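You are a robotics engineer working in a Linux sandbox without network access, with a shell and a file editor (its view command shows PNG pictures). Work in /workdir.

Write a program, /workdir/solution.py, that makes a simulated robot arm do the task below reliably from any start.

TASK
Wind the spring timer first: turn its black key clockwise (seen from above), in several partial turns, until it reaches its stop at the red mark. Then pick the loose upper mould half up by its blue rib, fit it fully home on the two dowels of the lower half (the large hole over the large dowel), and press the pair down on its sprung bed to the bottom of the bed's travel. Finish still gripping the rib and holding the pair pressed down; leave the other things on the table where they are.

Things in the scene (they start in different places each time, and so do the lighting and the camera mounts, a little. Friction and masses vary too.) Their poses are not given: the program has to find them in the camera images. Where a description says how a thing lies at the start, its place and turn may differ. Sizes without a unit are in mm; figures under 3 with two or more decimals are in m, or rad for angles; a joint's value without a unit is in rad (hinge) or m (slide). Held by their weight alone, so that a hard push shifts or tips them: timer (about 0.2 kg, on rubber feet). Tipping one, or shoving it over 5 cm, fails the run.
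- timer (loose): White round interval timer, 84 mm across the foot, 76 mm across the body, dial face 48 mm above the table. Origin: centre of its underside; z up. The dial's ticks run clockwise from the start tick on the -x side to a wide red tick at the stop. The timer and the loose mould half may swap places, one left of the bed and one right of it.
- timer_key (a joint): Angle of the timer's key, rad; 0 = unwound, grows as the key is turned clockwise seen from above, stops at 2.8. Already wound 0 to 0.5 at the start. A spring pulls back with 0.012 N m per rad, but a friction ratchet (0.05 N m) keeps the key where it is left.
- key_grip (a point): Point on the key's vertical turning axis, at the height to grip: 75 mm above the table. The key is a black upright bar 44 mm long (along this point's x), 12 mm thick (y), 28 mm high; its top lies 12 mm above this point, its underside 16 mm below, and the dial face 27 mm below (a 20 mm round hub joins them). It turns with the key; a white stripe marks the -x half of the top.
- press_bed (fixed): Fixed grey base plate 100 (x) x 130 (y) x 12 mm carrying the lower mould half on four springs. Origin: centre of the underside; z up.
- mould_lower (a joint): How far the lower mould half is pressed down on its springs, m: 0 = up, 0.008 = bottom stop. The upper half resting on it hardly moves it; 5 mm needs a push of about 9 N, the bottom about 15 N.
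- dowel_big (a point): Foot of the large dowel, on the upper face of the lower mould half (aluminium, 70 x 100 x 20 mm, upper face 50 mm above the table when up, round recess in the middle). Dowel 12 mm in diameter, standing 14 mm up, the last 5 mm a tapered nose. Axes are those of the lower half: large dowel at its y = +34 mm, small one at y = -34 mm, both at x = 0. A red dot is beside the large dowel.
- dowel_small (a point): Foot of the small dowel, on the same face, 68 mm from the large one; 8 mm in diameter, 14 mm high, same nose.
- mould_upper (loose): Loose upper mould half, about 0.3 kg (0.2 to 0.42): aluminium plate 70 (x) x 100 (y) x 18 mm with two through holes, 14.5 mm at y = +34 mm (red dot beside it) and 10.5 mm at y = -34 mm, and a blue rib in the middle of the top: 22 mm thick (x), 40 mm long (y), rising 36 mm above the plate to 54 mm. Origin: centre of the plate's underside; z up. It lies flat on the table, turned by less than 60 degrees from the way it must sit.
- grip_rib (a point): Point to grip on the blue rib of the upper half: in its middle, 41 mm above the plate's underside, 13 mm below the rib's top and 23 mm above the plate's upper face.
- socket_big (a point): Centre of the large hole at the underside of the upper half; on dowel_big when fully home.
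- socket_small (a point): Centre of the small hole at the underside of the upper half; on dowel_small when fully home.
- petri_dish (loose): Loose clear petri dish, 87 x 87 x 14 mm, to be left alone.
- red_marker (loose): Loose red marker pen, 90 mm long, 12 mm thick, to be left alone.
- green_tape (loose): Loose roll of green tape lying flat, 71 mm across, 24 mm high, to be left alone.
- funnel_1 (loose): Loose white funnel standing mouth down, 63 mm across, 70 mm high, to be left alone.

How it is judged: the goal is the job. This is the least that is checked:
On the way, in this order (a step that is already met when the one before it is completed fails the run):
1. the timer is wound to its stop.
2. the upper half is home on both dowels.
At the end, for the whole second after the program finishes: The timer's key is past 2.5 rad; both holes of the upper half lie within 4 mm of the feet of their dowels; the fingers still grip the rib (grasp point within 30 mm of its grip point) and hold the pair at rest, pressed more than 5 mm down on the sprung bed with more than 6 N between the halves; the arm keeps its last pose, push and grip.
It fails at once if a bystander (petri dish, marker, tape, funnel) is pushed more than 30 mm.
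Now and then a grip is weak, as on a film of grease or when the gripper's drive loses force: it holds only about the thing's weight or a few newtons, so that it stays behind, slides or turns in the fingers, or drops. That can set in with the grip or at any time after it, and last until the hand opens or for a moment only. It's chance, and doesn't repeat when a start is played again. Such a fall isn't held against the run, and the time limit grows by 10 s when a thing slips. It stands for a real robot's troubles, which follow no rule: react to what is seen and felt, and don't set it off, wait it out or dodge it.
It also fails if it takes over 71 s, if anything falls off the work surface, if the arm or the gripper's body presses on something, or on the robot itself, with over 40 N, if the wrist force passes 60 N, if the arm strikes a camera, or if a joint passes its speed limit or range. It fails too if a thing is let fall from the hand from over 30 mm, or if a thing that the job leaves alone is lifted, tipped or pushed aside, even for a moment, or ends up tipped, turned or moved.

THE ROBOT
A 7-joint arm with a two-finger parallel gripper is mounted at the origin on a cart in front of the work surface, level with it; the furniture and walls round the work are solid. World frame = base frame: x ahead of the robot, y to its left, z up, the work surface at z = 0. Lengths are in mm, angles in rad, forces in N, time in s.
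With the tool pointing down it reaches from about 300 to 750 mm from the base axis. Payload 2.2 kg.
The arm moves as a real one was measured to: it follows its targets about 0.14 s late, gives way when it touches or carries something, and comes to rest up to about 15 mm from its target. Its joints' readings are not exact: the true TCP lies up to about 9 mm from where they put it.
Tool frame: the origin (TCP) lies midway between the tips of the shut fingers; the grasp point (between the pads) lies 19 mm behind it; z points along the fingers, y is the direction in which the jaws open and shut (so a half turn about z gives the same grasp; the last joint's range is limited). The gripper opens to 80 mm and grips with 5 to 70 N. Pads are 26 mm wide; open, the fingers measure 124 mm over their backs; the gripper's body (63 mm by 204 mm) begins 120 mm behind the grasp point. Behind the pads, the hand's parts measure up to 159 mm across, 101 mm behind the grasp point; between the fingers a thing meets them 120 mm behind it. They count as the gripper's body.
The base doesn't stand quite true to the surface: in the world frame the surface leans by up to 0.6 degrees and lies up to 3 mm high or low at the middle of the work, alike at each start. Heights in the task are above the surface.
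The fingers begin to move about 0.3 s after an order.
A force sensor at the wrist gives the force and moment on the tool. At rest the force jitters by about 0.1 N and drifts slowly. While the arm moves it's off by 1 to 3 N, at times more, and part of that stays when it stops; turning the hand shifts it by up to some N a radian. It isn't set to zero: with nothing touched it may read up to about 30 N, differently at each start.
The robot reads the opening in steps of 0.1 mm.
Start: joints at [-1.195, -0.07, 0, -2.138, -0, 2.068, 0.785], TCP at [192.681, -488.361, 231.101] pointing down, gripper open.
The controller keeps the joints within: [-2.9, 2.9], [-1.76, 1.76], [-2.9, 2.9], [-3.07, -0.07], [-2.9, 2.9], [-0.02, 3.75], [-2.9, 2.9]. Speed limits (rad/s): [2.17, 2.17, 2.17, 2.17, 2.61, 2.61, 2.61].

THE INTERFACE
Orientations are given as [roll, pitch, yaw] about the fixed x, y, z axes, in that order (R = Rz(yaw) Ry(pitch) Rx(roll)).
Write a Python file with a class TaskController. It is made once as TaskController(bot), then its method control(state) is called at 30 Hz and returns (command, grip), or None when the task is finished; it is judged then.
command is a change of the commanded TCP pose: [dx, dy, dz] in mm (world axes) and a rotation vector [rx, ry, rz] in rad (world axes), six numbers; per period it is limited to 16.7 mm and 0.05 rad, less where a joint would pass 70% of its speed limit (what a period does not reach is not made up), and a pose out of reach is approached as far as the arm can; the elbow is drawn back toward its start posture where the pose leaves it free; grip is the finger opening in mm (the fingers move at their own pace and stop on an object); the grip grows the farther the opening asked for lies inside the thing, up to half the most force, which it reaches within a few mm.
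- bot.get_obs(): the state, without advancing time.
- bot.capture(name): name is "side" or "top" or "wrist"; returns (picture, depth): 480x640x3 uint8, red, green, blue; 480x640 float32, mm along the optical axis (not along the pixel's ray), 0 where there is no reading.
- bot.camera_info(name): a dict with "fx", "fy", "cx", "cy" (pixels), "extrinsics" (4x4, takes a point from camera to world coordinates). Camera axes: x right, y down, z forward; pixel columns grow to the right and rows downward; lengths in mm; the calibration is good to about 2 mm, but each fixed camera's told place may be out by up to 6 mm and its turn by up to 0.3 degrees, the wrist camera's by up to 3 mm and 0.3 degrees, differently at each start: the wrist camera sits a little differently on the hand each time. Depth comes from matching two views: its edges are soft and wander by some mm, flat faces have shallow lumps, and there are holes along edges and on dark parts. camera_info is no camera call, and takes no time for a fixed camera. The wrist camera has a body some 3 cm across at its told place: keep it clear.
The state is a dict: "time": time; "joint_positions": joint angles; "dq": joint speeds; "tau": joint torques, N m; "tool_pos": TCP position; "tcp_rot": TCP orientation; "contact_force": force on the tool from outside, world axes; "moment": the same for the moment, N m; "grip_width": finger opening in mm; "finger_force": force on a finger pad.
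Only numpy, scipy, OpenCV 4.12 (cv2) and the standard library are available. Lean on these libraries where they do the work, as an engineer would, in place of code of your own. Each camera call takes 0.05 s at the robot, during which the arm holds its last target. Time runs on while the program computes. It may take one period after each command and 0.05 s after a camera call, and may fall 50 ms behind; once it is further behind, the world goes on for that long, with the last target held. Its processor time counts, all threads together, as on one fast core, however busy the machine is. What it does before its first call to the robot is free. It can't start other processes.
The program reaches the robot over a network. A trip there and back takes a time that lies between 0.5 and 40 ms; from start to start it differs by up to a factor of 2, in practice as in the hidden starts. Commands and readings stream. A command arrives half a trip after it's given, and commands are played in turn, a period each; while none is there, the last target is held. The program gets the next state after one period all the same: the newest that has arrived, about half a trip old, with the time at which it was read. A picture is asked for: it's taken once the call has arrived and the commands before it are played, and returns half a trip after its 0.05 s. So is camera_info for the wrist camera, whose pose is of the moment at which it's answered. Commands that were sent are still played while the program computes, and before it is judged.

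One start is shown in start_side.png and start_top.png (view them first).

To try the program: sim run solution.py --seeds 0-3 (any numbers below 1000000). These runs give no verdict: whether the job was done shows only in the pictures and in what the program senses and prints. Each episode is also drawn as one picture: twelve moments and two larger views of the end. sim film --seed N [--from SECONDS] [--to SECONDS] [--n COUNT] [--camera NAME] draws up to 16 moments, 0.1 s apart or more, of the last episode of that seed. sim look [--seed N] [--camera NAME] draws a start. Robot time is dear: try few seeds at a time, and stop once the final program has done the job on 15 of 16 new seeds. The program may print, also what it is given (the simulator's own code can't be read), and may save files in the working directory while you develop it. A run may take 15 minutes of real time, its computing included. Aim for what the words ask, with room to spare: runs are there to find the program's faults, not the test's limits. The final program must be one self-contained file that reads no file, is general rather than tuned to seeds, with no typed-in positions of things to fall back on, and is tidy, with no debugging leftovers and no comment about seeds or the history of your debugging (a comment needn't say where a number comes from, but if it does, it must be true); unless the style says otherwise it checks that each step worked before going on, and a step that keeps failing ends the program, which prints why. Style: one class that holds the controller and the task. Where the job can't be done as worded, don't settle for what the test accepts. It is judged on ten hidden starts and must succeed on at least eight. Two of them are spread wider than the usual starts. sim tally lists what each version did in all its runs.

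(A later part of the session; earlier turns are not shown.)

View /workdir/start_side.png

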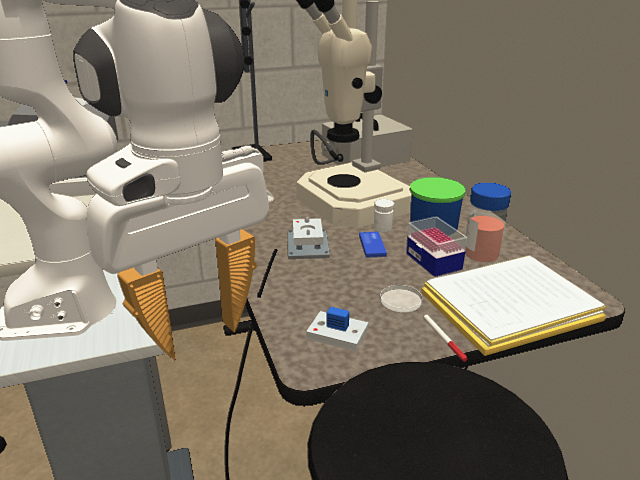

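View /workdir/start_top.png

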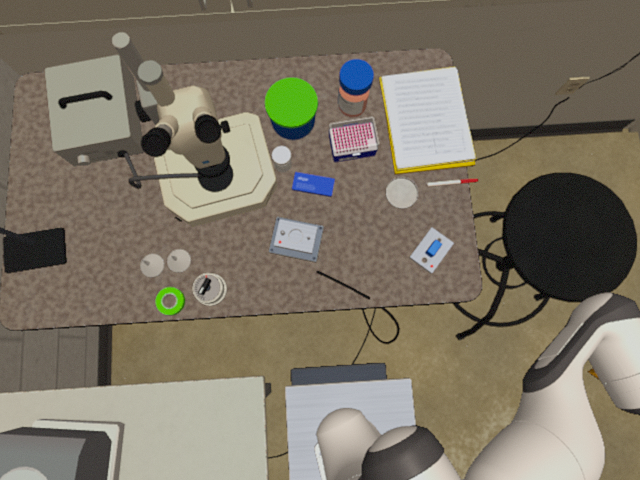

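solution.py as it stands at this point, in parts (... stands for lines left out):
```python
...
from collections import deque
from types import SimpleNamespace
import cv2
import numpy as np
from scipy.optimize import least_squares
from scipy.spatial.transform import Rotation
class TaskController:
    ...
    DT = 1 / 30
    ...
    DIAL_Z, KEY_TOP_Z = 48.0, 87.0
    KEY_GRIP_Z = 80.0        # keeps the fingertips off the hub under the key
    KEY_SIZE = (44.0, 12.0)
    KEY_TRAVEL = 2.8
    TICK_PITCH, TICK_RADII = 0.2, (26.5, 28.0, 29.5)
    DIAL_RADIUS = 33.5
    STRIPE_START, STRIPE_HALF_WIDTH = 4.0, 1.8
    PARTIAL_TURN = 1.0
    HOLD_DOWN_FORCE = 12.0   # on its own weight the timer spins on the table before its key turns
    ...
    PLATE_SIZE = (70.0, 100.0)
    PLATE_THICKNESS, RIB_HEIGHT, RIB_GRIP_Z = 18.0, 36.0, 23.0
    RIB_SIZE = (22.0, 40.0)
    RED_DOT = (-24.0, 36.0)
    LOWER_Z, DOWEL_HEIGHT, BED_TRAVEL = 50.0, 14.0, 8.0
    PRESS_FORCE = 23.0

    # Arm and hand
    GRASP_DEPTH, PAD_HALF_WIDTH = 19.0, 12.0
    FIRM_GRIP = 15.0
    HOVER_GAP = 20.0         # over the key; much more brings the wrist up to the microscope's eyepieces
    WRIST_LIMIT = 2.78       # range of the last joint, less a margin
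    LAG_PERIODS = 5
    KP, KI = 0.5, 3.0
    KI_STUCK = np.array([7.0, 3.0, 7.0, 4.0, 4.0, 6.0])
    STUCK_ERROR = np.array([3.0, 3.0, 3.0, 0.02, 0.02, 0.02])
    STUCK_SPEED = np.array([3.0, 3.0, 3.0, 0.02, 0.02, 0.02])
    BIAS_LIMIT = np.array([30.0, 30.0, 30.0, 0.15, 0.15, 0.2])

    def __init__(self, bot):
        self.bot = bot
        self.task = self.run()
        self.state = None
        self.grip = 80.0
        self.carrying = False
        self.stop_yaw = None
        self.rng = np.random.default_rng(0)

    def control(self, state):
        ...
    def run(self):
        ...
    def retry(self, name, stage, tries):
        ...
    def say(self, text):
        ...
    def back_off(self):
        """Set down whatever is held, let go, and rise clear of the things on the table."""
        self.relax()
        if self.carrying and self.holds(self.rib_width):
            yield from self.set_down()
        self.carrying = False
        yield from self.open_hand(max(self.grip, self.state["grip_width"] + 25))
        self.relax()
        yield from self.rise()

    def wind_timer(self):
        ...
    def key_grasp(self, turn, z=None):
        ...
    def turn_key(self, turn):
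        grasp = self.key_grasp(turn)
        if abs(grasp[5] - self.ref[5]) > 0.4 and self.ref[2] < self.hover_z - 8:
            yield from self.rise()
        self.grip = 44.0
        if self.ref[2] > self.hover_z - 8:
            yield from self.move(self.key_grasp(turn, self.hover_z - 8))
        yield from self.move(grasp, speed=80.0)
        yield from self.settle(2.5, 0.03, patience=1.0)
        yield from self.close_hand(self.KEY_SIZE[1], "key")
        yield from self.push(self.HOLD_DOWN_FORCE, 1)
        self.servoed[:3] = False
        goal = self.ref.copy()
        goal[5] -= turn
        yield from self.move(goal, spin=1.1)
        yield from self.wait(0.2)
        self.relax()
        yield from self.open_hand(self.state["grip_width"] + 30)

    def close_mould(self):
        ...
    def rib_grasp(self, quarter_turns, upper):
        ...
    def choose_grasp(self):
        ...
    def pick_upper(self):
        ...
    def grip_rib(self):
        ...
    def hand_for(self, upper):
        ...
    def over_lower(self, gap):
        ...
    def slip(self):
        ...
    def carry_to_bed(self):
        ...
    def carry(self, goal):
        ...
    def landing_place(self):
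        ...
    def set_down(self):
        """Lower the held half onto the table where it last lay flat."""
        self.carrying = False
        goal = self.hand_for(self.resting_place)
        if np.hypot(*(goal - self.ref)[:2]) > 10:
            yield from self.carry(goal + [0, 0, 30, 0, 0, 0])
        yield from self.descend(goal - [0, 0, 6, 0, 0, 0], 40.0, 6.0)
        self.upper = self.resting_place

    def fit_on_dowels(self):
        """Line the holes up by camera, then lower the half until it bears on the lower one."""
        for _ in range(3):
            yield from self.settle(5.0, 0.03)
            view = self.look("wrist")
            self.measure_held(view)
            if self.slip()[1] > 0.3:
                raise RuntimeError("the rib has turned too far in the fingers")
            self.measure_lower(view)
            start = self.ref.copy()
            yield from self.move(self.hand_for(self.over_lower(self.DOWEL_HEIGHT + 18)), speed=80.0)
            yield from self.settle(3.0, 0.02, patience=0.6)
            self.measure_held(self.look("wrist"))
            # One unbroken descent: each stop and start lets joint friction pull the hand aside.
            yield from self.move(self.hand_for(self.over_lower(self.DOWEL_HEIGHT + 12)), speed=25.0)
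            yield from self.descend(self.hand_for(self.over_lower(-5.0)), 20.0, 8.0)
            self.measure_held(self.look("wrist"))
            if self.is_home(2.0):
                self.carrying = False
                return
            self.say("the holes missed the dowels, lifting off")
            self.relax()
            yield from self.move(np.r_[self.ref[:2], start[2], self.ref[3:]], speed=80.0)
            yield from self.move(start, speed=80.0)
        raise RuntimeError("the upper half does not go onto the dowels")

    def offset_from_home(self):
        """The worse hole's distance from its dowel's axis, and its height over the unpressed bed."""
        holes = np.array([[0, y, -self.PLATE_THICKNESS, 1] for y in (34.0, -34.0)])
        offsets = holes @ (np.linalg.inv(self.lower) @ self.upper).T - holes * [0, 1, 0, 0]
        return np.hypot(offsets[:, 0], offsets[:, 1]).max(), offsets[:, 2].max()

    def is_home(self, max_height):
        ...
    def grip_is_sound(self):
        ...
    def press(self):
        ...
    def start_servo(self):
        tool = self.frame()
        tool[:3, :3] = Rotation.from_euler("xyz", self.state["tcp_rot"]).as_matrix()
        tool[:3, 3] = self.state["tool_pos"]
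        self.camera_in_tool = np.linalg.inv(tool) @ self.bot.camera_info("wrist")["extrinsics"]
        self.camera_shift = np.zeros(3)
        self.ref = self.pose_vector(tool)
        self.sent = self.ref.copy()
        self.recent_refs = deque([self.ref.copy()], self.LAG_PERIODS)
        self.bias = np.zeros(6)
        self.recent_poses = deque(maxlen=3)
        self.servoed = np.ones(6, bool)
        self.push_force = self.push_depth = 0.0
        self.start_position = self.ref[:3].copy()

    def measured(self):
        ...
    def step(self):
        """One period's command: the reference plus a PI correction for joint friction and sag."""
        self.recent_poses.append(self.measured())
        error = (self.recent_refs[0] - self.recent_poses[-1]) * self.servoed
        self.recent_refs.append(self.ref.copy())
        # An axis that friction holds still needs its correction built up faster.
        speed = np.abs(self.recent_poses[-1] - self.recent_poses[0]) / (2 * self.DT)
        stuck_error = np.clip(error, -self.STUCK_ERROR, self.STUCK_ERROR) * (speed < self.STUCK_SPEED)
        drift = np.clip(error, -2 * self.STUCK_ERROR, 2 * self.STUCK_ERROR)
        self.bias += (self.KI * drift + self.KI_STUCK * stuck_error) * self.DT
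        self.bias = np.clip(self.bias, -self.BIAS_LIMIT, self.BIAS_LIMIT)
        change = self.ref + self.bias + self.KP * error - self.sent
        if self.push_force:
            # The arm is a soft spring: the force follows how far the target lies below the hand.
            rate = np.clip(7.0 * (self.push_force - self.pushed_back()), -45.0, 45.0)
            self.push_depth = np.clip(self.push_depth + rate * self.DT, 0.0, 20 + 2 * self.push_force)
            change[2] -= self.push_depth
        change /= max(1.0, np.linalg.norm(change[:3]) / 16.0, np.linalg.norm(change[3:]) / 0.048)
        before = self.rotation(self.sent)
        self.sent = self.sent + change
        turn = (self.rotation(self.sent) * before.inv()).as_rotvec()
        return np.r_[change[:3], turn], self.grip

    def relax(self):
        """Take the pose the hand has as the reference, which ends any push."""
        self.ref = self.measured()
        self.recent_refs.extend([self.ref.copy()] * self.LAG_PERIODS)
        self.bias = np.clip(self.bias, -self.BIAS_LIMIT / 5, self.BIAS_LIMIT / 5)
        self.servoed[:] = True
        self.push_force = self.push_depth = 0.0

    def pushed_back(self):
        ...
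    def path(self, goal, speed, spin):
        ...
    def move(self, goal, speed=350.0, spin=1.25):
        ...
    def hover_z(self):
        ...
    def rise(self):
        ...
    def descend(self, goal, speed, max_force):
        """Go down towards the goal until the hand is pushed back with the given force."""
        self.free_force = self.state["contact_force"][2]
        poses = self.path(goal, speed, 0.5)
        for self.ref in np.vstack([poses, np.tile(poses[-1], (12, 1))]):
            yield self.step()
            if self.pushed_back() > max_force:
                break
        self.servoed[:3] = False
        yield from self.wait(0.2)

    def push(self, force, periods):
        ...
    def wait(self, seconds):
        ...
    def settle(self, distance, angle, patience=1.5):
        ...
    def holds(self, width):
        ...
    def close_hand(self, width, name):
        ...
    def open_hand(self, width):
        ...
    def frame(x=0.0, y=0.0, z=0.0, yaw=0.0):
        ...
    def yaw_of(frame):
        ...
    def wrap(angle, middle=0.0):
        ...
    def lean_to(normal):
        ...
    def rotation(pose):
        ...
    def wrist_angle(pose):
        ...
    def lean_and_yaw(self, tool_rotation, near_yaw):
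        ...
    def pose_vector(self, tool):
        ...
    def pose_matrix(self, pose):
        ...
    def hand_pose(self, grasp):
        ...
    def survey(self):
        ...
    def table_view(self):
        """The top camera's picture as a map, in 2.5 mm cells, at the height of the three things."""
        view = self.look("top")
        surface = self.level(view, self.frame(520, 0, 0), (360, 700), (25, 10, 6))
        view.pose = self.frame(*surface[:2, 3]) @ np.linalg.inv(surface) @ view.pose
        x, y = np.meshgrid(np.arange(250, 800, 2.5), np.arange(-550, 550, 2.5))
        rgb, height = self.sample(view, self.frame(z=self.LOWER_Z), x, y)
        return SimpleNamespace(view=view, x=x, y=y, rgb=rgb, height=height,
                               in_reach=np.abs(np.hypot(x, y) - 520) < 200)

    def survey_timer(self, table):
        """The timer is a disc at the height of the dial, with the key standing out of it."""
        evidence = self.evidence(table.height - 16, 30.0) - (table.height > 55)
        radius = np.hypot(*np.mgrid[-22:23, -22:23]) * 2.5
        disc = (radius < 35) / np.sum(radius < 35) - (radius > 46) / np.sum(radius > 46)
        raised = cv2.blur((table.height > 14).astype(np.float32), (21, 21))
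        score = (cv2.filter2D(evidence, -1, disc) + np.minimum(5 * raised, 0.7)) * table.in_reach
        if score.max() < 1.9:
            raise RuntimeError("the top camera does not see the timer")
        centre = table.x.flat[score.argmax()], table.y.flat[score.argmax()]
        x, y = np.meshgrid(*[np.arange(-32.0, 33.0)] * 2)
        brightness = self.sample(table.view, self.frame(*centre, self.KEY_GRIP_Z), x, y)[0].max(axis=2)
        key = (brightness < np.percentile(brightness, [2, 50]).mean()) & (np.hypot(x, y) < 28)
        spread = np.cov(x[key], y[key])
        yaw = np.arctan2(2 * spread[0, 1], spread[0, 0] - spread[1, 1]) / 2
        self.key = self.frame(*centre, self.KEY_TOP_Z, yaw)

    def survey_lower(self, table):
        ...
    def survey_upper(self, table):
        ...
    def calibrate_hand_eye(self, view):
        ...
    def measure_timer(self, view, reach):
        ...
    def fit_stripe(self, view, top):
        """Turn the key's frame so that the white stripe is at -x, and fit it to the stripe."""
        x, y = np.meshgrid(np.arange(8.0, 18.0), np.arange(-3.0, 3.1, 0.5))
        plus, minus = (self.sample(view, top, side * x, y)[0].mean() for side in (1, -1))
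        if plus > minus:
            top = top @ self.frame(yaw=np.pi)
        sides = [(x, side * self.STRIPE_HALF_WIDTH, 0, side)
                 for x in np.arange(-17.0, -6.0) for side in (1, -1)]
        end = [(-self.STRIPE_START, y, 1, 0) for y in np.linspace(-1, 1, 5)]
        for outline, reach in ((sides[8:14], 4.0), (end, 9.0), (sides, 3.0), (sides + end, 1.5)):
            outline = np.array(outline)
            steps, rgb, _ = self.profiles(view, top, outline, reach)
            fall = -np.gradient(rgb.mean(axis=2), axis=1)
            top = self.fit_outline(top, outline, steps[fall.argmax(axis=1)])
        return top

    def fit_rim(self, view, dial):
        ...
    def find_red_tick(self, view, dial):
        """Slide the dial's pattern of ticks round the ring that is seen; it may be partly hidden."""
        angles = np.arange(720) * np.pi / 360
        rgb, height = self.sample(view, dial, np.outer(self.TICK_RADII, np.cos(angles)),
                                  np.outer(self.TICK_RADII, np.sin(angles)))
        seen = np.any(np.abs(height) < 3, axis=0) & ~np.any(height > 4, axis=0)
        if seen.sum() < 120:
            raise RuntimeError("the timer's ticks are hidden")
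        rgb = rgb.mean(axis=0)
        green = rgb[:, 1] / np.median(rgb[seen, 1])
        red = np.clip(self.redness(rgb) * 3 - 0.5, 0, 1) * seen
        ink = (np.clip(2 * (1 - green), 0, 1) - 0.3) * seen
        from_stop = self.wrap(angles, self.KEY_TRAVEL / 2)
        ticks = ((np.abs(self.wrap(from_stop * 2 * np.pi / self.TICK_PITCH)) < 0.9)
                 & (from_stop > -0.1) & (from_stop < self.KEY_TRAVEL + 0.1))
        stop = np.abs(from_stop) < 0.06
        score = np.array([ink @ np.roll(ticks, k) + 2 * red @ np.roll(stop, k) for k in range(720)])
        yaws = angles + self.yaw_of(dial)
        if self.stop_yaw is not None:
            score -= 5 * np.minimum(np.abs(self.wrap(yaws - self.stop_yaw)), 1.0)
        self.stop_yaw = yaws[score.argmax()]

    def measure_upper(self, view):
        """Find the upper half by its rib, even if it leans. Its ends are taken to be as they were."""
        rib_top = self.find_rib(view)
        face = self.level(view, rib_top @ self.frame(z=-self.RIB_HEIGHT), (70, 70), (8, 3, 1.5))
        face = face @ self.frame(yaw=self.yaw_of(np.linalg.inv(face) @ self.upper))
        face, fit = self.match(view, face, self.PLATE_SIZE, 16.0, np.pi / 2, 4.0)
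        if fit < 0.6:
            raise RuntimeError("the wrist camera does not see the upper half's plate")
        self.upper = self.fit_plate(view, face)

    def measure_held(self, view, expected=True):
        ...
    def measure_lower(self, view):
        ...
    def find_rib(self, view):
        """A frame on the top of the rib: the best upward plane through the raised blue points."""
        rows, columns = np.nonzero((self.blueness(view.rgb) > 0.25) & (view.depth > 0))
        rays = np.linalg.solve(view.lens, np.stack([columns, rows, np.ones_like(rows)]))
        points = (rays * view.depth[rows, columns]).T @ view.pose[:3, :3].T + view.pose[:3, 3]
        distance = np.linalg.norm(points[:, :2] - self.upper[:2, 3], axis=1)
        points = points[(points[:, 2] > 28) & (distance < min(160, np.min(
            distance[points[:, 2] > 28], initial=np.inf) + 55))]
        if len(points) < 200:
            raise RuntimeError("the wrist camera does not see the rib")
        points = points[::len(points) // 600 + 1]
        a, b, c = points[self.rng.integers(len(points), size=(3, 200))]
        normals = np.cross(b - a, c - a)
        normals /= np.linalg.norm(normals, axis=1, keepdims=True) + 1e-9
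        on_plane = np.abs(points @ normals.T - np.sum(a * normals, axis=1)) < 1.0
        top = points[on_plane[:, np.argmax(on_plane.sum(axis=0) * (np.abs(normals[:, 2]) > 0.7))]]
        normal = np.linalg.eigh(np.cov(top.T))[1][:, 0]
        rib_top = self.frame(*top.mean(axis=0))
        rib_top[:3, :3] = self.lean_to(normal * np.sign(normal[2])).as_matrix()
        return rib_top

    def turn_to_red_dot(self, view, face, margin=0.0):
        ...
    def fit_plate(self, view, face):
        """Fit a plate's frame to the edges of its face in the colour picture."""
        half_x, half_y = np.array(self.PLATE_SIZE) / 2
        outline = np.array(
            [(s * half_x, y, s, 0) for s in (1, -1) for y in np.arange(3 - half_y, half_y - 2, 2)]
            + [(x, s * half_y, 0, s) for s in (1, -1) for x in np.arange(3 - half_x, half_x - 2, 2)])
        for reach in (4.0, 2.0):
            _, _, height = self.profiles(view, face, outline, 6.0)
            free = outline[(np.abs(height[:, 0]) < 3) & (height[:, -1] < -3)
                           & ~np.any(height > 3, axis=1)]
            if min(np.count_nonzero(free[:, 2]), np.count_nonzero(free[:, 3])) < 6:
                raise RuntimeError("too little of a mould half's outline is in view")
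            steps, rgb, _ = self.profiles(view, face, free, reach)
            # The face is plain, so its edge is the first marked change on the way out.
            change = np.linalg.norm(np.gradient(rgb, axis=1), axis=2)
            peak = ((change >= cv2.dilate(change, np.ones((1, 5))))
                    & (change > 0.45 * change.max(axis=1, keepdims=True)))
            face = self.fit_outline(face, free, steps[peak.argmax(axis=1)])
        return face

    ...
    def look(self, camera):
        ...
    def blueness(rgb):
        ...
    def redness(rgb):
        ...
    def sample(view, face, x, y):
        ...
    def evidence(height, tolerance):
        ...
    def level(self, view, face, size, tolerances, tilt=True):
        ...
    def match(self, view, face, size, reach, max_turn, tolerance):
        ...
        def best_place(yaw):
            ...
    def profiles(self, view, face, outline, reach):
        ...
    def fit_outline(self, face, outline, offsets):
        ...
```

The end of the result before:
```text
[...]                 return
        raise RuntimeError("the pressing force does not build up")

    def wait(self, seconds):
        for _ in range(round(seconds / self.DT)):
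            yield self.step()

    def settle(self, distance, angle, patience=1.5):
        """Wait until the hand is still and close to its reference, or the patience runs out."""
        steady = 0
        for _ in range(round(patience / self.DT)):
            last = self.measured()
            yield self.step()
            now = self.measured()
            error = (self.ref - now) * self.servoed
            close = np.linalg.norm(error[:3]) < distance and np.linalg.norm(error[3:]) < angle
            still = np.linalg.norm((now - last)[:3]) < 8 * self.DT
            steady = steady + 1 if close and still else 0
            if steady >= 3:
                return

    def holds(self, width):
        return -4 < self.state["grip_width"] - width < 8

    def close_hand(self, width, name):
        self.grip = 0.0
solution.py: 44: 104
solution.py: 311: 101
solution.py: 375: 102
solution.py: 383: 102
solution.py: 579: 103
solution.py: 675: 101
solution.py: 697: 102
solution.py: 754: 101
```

```bash
cd /workdir; python3 - <<'E'
s=open('solution.py').read()
def R(a,b,n=1):
    global s
    assert s.count(a)==n,a
    s=s.replace(a,b)
def B(a,b,new):
    global s
    i=s.index(a);j=s.index(b,i);s=s[:i]+new+s[j:]
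B("    # Arm and hand\n","    def __init__",'''    # Arm and hand
    GRASP_DEPTH, PAD_HALF_WIDTH = 19.0, 12.0
    FIRM_GRIP = 15.0         # least force on a pad for a grip to be trusted
    HOVER_GAP = 20.0         # over the key; higher up, the wrist nears the microscope's eyepieces
    WRIST_LIMIT = 2.76       # range of the last joint, less a margin
    REACH = (320.0, 720.0)   # things are searched for at these distances from the base axis

    # Pose servo; the arrays are per axis of a hand pose
    LAG_PERIODS = 5
    KP, KI = 0.5, 3.0
    KI_STUCK = np.array([7.0, 3.0, 7.0, 4.0, 4.0, 6.0])
    STUCK_SPEED = np.array([3.0, 3.0, 3.0, 0.02, 0.02, 0.02])
    ERROR_LIMIT = np.array([6.0, 6.0, 6.0, 0.04, 0.04, 0.04])
    BIAS_LIMIT = np.array([30.0, 30.0, 30.0, 0.15, 0.15, 0.2])

''')
R('''        self.carrying = False
        self.stop_yaw = None
''','''        self.key = self.lower = self.upper = None   # frames in the world
        self.resting_place = None                   # where the upper half last lay on the table
        self.stop_yaw = None                        # direction of the timer's red tick
        self.hold = self.first_hold = None          # the upper half in the hand: now, when gripped
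        self.quarter_turns = self.rib_width = None  # the chosen grip on the rib
        self.carrying = False
''')
R("self.push_force = self.push_depth = 0.0\n        self.start_position","self.push_force = self.push_depth = self.free_force = 0.0\n        self.start_position")
B("        stuck_error = np.clip(error","        self.bias = np.clip(self.bias, -self.BIAS_LIMIT, ",'''        drift = np.clip(error, -self.ERROR_LIMIT, self.ERROR_LIMIT)
        boost = np.clip(error, -self.ERROR_LIMIT / 2, self.ERROR_LIMIT / 2)
        self.bias += (self.KI * drift + self.KI_STUCK * boost * (speed < self.STUCK_SPEED)) * self.DT
''')
R("        self.bias += (self.KI * drift + self.KI_STUCK * boost * (speed < self.STUCK_SPEED)) * self.DT\n","        stuck = speed < self.STUCK_SPEED\n        self.bias += (self.KI * drift + self.KI_STUCK * boost * stuck) * self.DT\n")
R("            self.push_depth = np.clip(self.push_depth + rate * self.DT, 0.0, 20 + 2 * self.push_force)\n","            deepest = 20 + 2 * self.push_force\n            self.push_depth = np.clip(self.push_depth + rate * self.DT, 0.0, deepest)\n")
R("The worse hole's distance from its dowel's axis, and its height over the unpressed bed.","The worse hole's distance from its dowel's axis, and height over the unpressed bed.")
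R("            # One unbroken descent: each stop and start lets joint friction pull the hand aside.\n","            # No settling from here on: when a joint reverses, its friction pulls the hand aside.\n")
R("            yield from self.carry(goal + [0, 0, 30, 0, 0, 0])\n","            yield from self.carry(goal + [0, 0, 20, 0, 0, 0])\n            yield from self.settle(8.0, 0.05)\n")
R("self.frame(520, 0, 0), (360, 700)","self.frame(x=np.mean(self.REACH)), (360, 700)")
R('''        return SimpleNamespace(view=view, x=x, y=y, rgb=rgb, height=height,
                               in_reach=np.abs(np.hypot(x, y) - 520) < 200)''','''        in_reach = (np.hypot(x, y) > self.REACH[0]) & (np.hypot(x, y) < self.REACH[1])
        return SimpleNamespace(view=view, x=x, y=y, rgb=rgb, height=height, in_reach=in_reach)''')
R("        brightness = self.sample(table.view, self.frame(*centre, self.KEY_GRIP_Z), x, y)[0].max(axis=2)\n","        rgb, _ = self.sample(table.view, self.frame(*centre, self.KEY_GRIP_Z), x, y)\n        brightness = rgb.max(axis=2)\n")
R("Slide the dial's pattern of ticks round the ring that is seen; it may be partly hidden.","Match the dial's whole pattern of ticks, since the red one itself may be hidden.")
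R("Find the upper half by its rib, even if it leans. Its ends are taken to be as they were.","Find the upper half by its rib, even if it leans; its ends are taken as before.")
R('''        outline = np.array(
            [(s * half_x, y, s, 0) for s in (1, -1) for y in np.arange(3 - half_y, half_y - 2, 2)]
            + [(x, s * half_y, 0, s) for s in (1, -1) for x in np.arange(3 - half_x, half_x - 2, 2)])
''','''        xs, ys = (np.arange(3 - half, half - 2, 2) for half in (half_x, half_y))
        outline = np.array([(side * half_x, y, side, 0) for side in (1, -1) for y in ys]
                           + [(x, side * half_y, 0, side) for side in (1, -1) for x in xs])
''')
R('''        points = points[(points[:, 2] > 28) & (distance < min(160, np.min(
            distance[points[:, 2] > 28], initial=np.inf) + 55))]
''','''        raised = points[:, 2] > 28
        nearest = np.min(distance[raised], initial=np.inf)
        points = points[raised & (distance < min(160, nearest + 55))]
''')
R('''        self.servoed[:3] = False
        goal = self.ref.copy()''','''        self.servoed[:3] = False    # the key's axis now sets the hand's position
        goal = self.ref.copy()''')
open('solution.py','w').write(s)
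E
awk 'length>100{print FNR": "length}' solution.py; sim run solution.py --seeds 100-107 | grep -v -e drawn
```

```text
seed 100: ran (38.28 s, 0.46 s of it while the program computed)
  peaks (forces smoothed over 0.04 s; joint_speed as a share of its limit): {'wrist_N': 20.01, 'joint_speed': 0.42}
  printed:
    [  5.8 s] key is 2.51 rad from its stop
    [ 11.1 s] key is 1.68 rad from its stop
    [ 15.0 s] key is 0.83 rad from its stop
    [ 19.6 s] key is -0.01 rad from its stop
    [ 37.0 s] pressed 7.9 mm down, holes within 0.6 mm of the dowels
    [ 37.0 s] done: timer wound, mould closed and held pressed down
seed 101: ran (40.43 s, 0.68 s of it while the program computed)
  peaks (forces smoothed over 0.04 s; joint_speed as a share of its limit): {'wrist_N': 21.28, 'joint_speed': 0.43}
  printed:
    [  4.1 s] key is 2.78 rad from its stop
    [ 10.2 s] key is 1.85 rad from its stop
    [ 14.5 s] key is 0.91 rad from its stop
    [ 18.6 s] key is -0.01 rad from its stop
    [ 39.1 s] pressed 7.7 mm down, holes within 0.8 mm of the dowels
    [ 39.1 s] done: timer wound, mould closed and held pressed down
seed 102: ran (39.73 s, 0.54 s of it while the program computed)
  peaks (forces smoothed over 0.04 s; joint_speed as a share of its limit): {'wrist_N': 20.56, 'joint_speed': 0.43}
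  printed:
    [  4.6 s] key is 2.54 rad from its stop
    [ 10.7 s] key is 1.68 rad from its stop
    [ 14.8 s] key is 0.84 rad from its stop
    [ 19.0 s] key is -0.01 rad from its stop
    [ 38.4 s] pressed 8.3 mm down, holes within 1.2 mm of the dowels
    [ 38.4 s] done: timer wound, mould closed and held pressed down
seed 103: ran (48.9 s, 0.34 s of it while the program computed)
  peaks (forces smoothed over 0.04 s; joint_speed as a share of its limit): {'wrist_N': 21.73, 'joint_speed': 0.43}
  printed:
    [  5.0 s] key is 2.33 rad from its stop
    [ 10.8 s] key is 1.53 rad from its stop
    [ 15.0 s] key is 0.77 rad from its stop
    [ 20.0 s] key is 0.00 rad from its stop
    [ 29.9 s] closing the mould: the rib slips on lifting (22 mm, 0.01 rad)
    [ 47.6 s] pressed 7.7 mm down, holes within 1.0 mm of the dowels
    [ 47.6 s] done: timer wound, mould closed and held pressed down
seed 104: ran (40.58 s, 0.53 s of it while the program computed)
  peaks (forces smoothed over 0.04 s; joint_speed as a share of its limit): {'wrist_N': 21.61, 'joint_speed': 0.43}
  printed:
    [  5.1 s] key is 2.40 rad from its stop
    [ 11.1 s] key is 1.60 rad from its stop
    [ 15.5 s] key is 0.79 rad from its stop
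    [ 19.5 s] key is -0.02 rad from its stop
    [ 39.3 s] pressed 7.9 mm down, holes within 0.8 mm of the dowels
    [ 39.3 s] done: timer wound, mould closed and held pressed down
seed 105: ran (40.5 s, 0.46 s of it while the program computed)
  peaks (forces smoothed over 0.04 s; joint_speed as a share of its limit): {'wrist_N': 20.54, 'joint_speed': 0.55}
  printed:
    [  5.1 s] key is 2.69 rad from its stop
    [ 11.2 s] key is 1.78 rad from its stop
    [ 16.2 s] key is 0.87 rad from its stop
    [ 20.2 s] key is -0.02 rad from its stop
    [ 39.2 s] pressed 8.0 mm down, holes within 1.2 mm of the dowels
    [ 39.2 s] done: timer wound, mould closed and held pressed down
seed 106: ran (47.48 s, 0.55 s of it while the program computed)
  peaks (forces smoothed over 0.04 s; joint_speed as a share of its limit): {'wrist_N': 20.94, 'joint_speed': 0.43}
  printed:
    [  5.3 s] key is 2.72 rad from its stop
    [ 11.3 s] key is 1.82 rad from its stop
    [ 15.4 s] key is 0.90 rad from its stop
    [ 19.6 s] key is -0.03 rad from its stop
    [ 27.8 s] closing the mould: the rib slips on lifting (24 mm, 0.01 rad)
    [ 46.2 s] pressed 7.8 mm down, holes within 0.7 mm of the dowels
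    [ 46.2 s] done: timer wound, mould closed and held pressed down
seed 107: ran (37.6 s, 0.51 s of it while the program computed)
  peaks (forces smoothed over 0.04 s; joint_speed as a share of its limit): {'wrist_N': 20.78, 'joint_speed': 0.43}
  printed:
    [  2.3 s] key is 2.73 rad from its stop
    [  8.5 s] key is 1.83 rad from its stop
    [ 12.6 s] key is 0.93 rad from its stop
    [ 17.0 s] key is 0.01 rad from its stop
    [ 36.3 s] pressed 8.0 mm down, holes within 1.4 mm of the dowels
    [ 36.3 s] done: timer wound, mould closed and held pressed down
8 run
```

```bash
cd /workdir; md5sum solution.py; sim run solution.py --seeds 108-115 | grep -v -e drawn; ls pics | grep -E "_1[01][0-9]\.png"
```

```text
190b9518d37d2260f40996c205ba80a2  solution.py
seed 108: ran (50.09 s, 0.67 s of it while the program computed)
  peaks (forces smoothed over 0.04 s; joint_speed as a share of its limit): {'wrist_N': 26.83, 'joint_speed': 0.49}
  printed:
    [  3.8 s] key is 2.72 rad from its stop
    [ 10.1 s] key is 1.83 rad from its stop
    [ 14.1 s] key is 0.90 rad from its stop
    [ 24.3 s] key is -0.02 rad from its stop
    [ 43.2 s] the grip on the rib has given way, gripping it afresh
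    [ 48.8 s] pressed 8.1 mm down, holes within 1.0 mm of the dowels
    [ 48.8 s] done: timer wound, mould closed and held pressed down
seed 109: ran (39.76 s, 0.56 s of it while the program computed)
  peaks (forces smoothed over 0.04 s; joint_speed as a share of its limit): {'wrist_N': 21.05, 'joint_speed': 0.42}
  printed:
    [  5.3 s] key is 2.70 rad from its stop
    [ 11.4 s] key is 1.80 rad from its stop
    [ 15.2 s] key is 0.89 rad from its stop
    [ 19.1 s] key is 0.00 rad from its stop
    [ 38.5 s] pressed 8.0 mm down, holes within 1.1 mm of the dowels
    [ 38.5 s] done: timer wound, mould closed and held pressed down
seed 110: ran (41.28 s, 0.41 s of it while the program computed)
  peaks (forces smoothed over 0.04 s; joint_speed as a share of its limit): {'wrist_N': 19.91, 'joint_speed': 0.72}
  printed:
    [  5.4 s] key is 2.49 rad from its stop
    [ 11.4 s] key is 1.65 rad from its stop
    [ 15.4 s] key is 0.81 rad from its stop
    [ 19.2 s] key is 0.00 rad from its stop
    [ 40.0 s] pressed 8.1 mm down, holes within 0.9 mm of the dowels
    [ 40.0 s] done: timer wound, mould closed and held pressed down
seed 111: ran (42.82 s, 0.52 s of it while the program computed)
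  peaks (forces smoothed over 0.04 s; joint_speed as a share of its limit): {'wrist_N': 20.34, 'joint_speed': 0.44}
  printed:
    [  5.7 s] key is 2.60 rad from its stop
    [ 11.7 s] key is 1.71 rad from its stop
    [ 15.8 s] key is 0.85 rad from its stop
    [ 19.8 s] key is -0.01 rad from its stop
    [ 41.5 s] pressed 7.1 mm down, holes within 0.9 mm of the dowels
    [ 41.5 s] done: timer wound, mould closed and held pressed down
seed 112: ran (41.53 s, 0.36 s of it while the program computed)
  peaks (forces smoothed over 0.04 s; joint_speed as a share of its limit): {'wrist_N': 20.03, 'joint_speed': 0.61}
  printed:
    [  4.5 s] key is 2.42 rad from its stop
    [ 10.1 s] key is 1.59 rad from its stop
    [ 14.0 s] key is 0.79 rad from its stop
    [ 18.0 s] key is -0.01 rad from its stop
    [ 40.2 s] pressed 8.4 mm down, holes within 0.9 mm of the dowels
    [ 40.2 s] done: timer wound, mould closed and held pressed down
seed 113: ran (41.31 s, 0.29 s of it while the program computed)
  peaks (forces smoothed over 0.04 s; joint_speed as a share of its limit): {'wrist_N': 19.28, 'joint_speed': 0.43}
  printed:
    [  4.2 s] key is 2.73 rad from its stop
    [ 10.3 s] key is 1.81 rad from its stop
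    [ 14.5 s] key is 0.88 rad from its stop
    [ 19.7 s] key is -0.02 rad from its stop
    [ 40.0 s] pressed 7.3 mm down, holes within 1.1 mm of the dowels
    [ 40.0 s] done: timer wound, mould closed and held pressed down
seed 114: ran (43.78 s, 0.29 s of it while the program computed)
  peaks (forces smoothed over 0.04 s; joint_speed as a share of its limit): {'wrist_N': 21.26, 'joint_speed': 0.43}
  printed:
    [  5.2 s] key is 2.73 rad from its stop
    [ 11.3 s] key is 1.82 rad from its stop
    [ 16.3 s] key is 0.93 rad from its stop
    [ 20.6 s] key is -0.01 rad from its stop
    [ 42.5 s] pressed 7.3 mm down, holes within 1.0 mm of the dowels
    [ 42.5 s] done: timer wound, mould closed and held pressed down
seed 115: ran (41.75 s, 0.22 s of it while the program computed)
  peaks (forces smoothed over 0.04 s; joint_speed as a share of its limit): {'wrist_N': 19.8, 'joint_speed': 0.58}
  printed:
    [  3.9 s] key is 2.75 rad from its stop
    [  9.9 s] key is 1.82 rad from its stop
    [ 14.0 s] key is 0.89 rad from its stop
    [ 19.2 s] key is 0.01 rad from its stop
    [ 40.5 s] pressed 7.4 mm down, holes within 1.0 mm of the dowels
    [ 40.5 s] done: timer wound, mould closed and held pressed down
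8 run
film_36_100.png
film_36_101.png
film_36_102.png
film_36_103.png
film_36_104.png
film_36_105.png
film_36_106.png
film_36_107.png
film_44_108.png
film_44_109.png
film_44_110.png
film_44_111.png
film_44_112.png
film_44_113.png
film_44_114.png
film_44_115.png
```

```bash
cd /workdir; python3 - <<'E'
import cv2,numpy as np,glob,subprocess
W=[];T=[]
for s in range(100,116):
    im=cv2.imread(glob.glob(f'pics/film_*_{s}.png')[0]);h=im.shape[0]
    w=im[h-450:,:600][60:400,130:470].copy();cv2.putText(w,str(s),(5,25),0,.8,(0,0,255),2);W.append(w)
    p=subprocess.run(['sim','look','--seed',str(s),'--camera','top'],capture_output=True,text=True).stdout.split()[-1]
    a=cv2.resize(cv2.imread(p),(600,450),interpolation=cv2.INTER_AREA);b=im[h-450:,600:]
    t=np.vstack([a[135:305,100:480],b[135:305,100:480]]).copy();cv2.putText(t,str(s),(5,20),0,.7,(0,0,255),2);T.append(t)
g=lambda I:np.vstack([np.hstack(I[k:k+4]) for k in range(0,16,4)])
cv2.imwrite('m.png',g(W));cv2.imwrite('m2.png',cv2.resize(g(T),None,fx=1.25,fy=1.25))
E
sim tally; grep -n -i -E "seed|debug|open\(|pickle" solution.py; md5sum solution.py
```

View /workdir/m.png

View /workdir/m2.png

```text
versions 1-9: 17 runs
version 10, inj33.py: 1 runs, on seeds 33; peak wrist force 23 N, highest fall 9 mm, largest shift of a thing to be left alone 0 mm
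version 11, inj34.py: 1 runs, on seeds 34; peak wrist force 0 N, highest fall 0 mm, largest shift of a thing to be left alone 0 mm
version 12, inj31.py: 1 runs, on seeds 31; peak wrist force 21 N, highest fall 10 mm, largest shift of a thing to be left alone 0 mm
version 13, inj34.py: 1 runs, on seeds 34; peak wrist force 23 N, highest fall 0 mm, largest shift of a thing to be left alone 0 mm
version 14, inj35.py: 1 runs, on seeds 35; peak wrist force 20 N, highest fall 10 mm, largest shift of a thing to be left alone 0 mm
version 15, alt32.py: 1 runs, on seeds 32; peak wrist force 17 N, highest fall 0 mm, largest shift of a thing to be left alone 0 mm
version 16, alt13.py: 1 runs, on seeds 13; peak wrist force 15 N, highest fall 0 mm, largest shift of a thing to be left alone 0 mm
version 17, alt36.py: 1 runs, on seeds 36; peak wrist force 20 N, highest fall 0 mm, largest shift of a thing to be left alone 0 mm
version 18, inj37.py: 1 runs, on seeds 37; peak wrist force 20 N, highest fall 13 mm, largest shift of a thing to be left alone 0 mm
version 19, alt32.py: 1 runs, on seeds 32; peak wrist force 21 N, highest fall 0 mm, largest shift of a thing to be left alone 0 mm
version 20, alt13.py: 1 runs, on seeds 13; peak wrist force 21 N, highest fall 0 mm, largest shift of a thing to be left alone 0 mm
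version 21, solution.py as it stands: 16 runs, on seeds 100-115; peak wrist force 27 N, highest fall 0 mm, largest shift of a thing to be left alone 0 mm
190b9518d37d2260f40996c205ba80a2  solution.py
```

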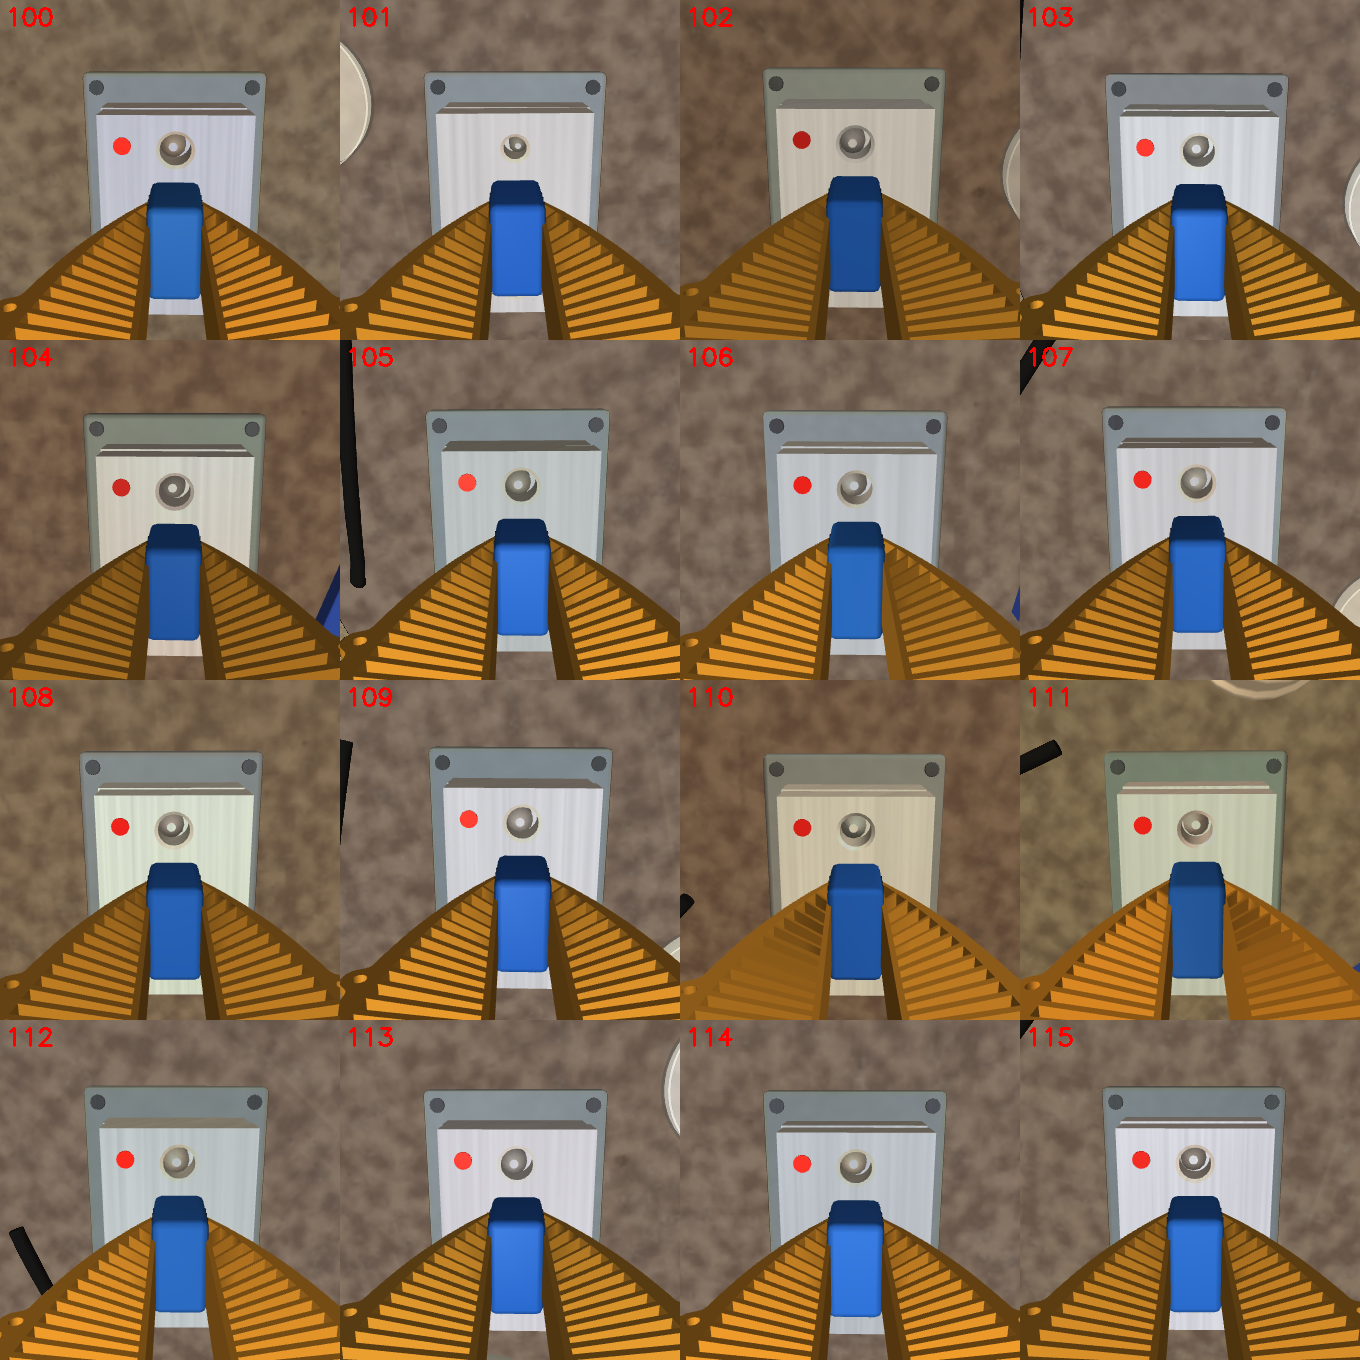

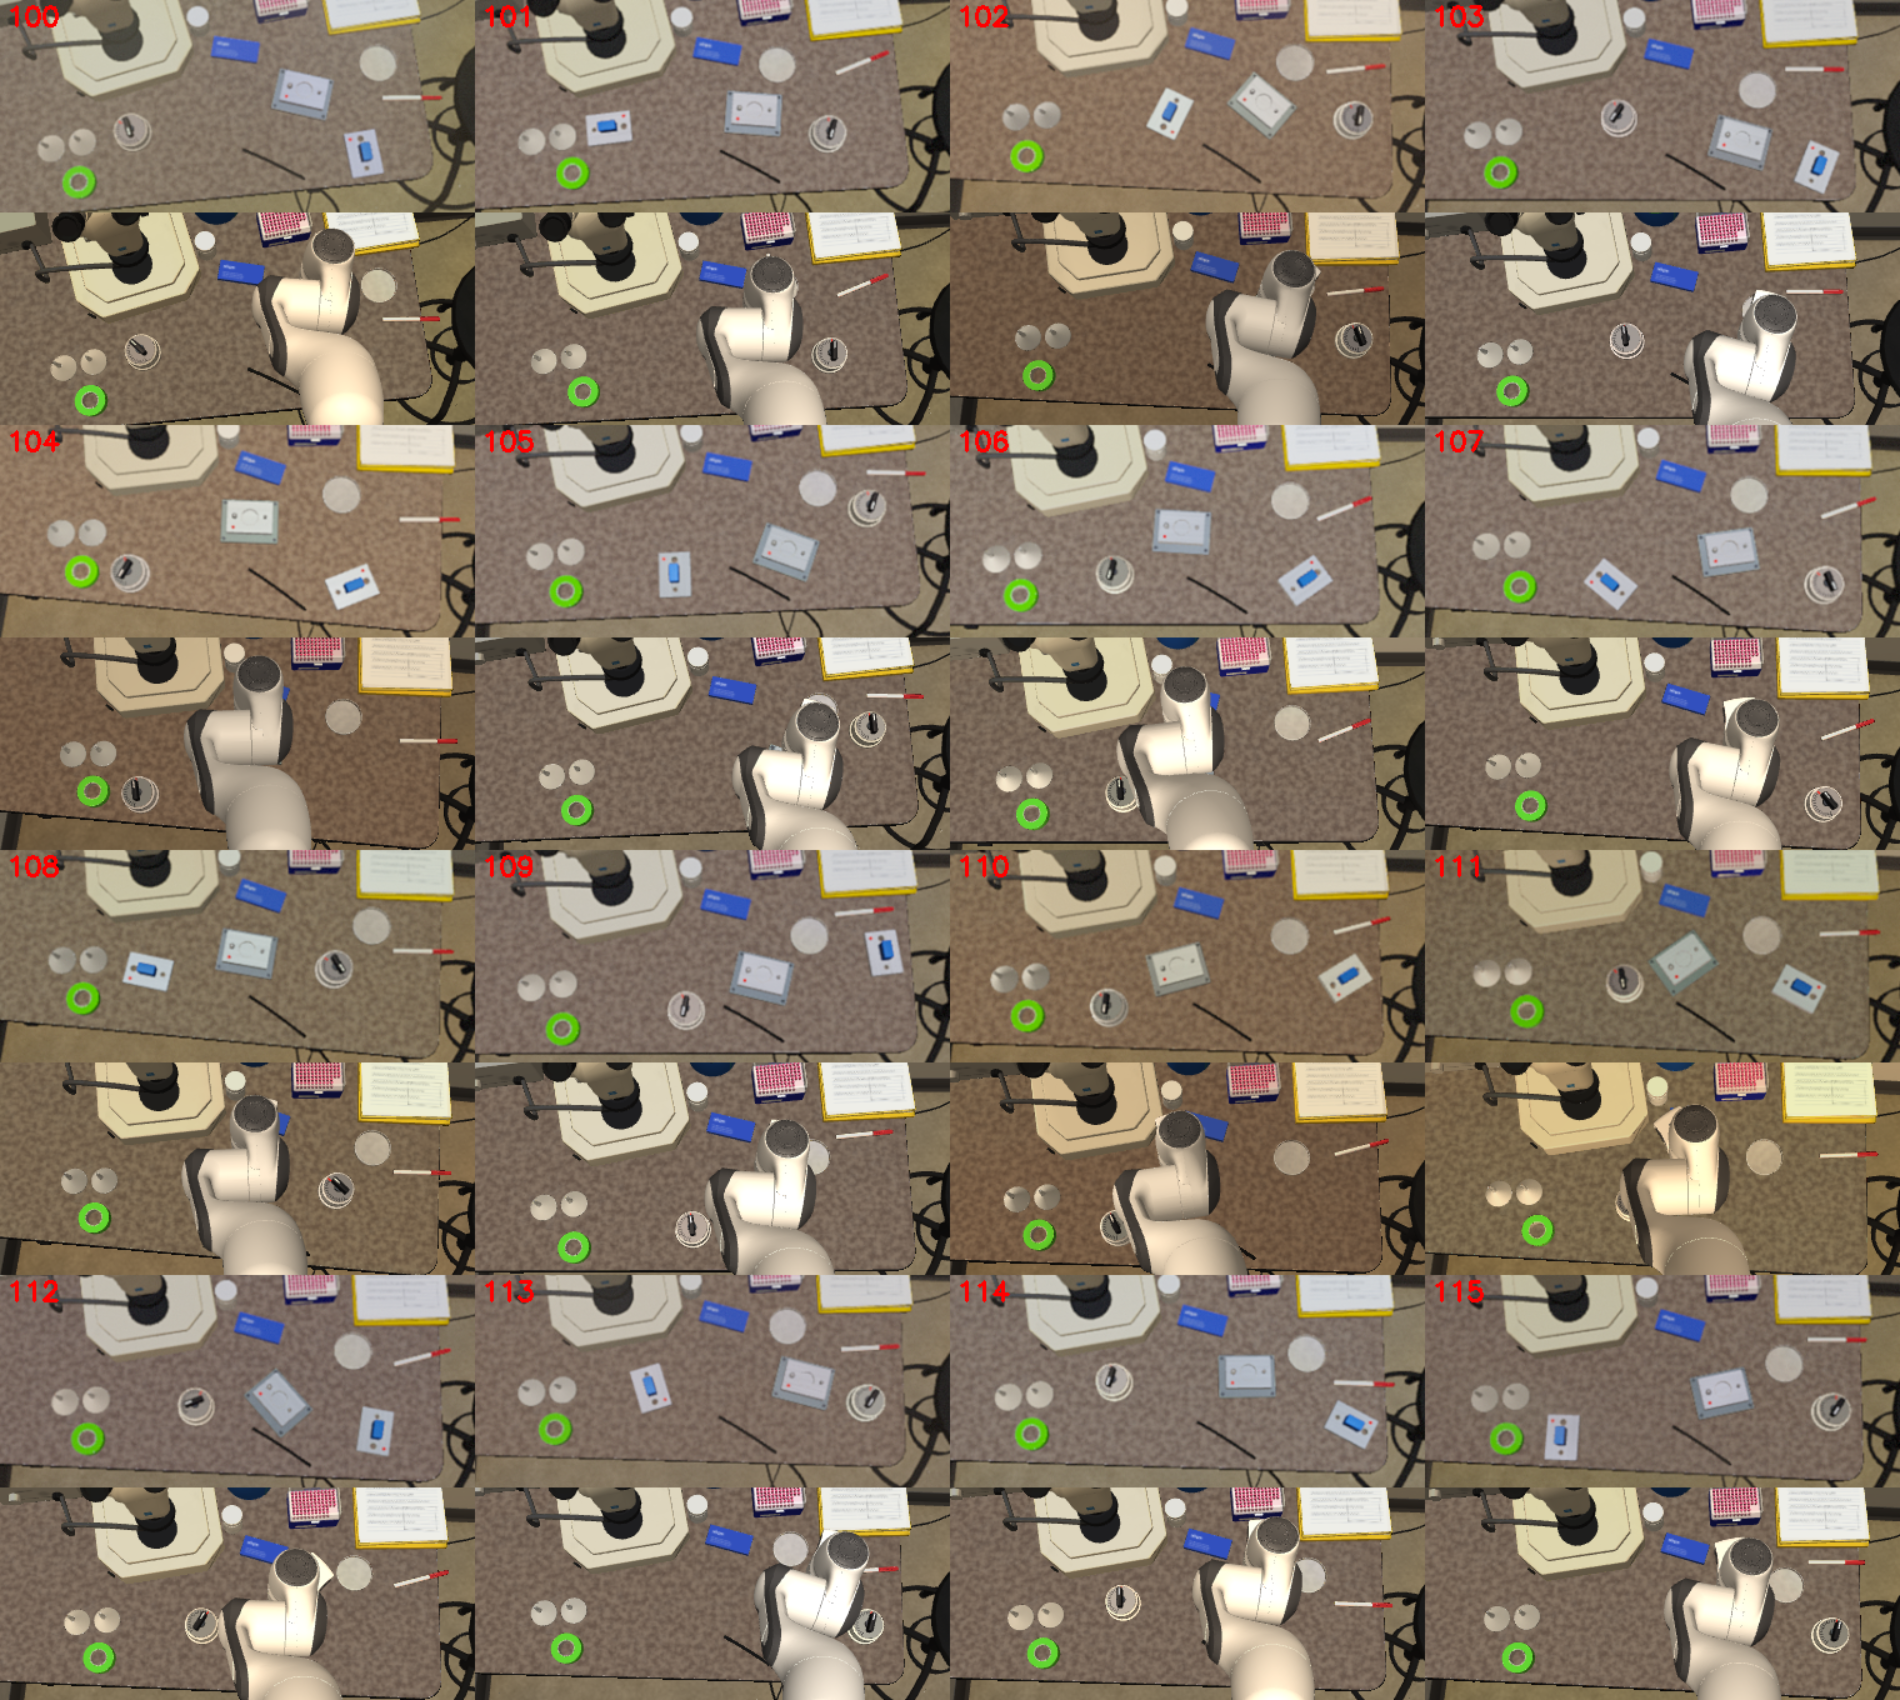

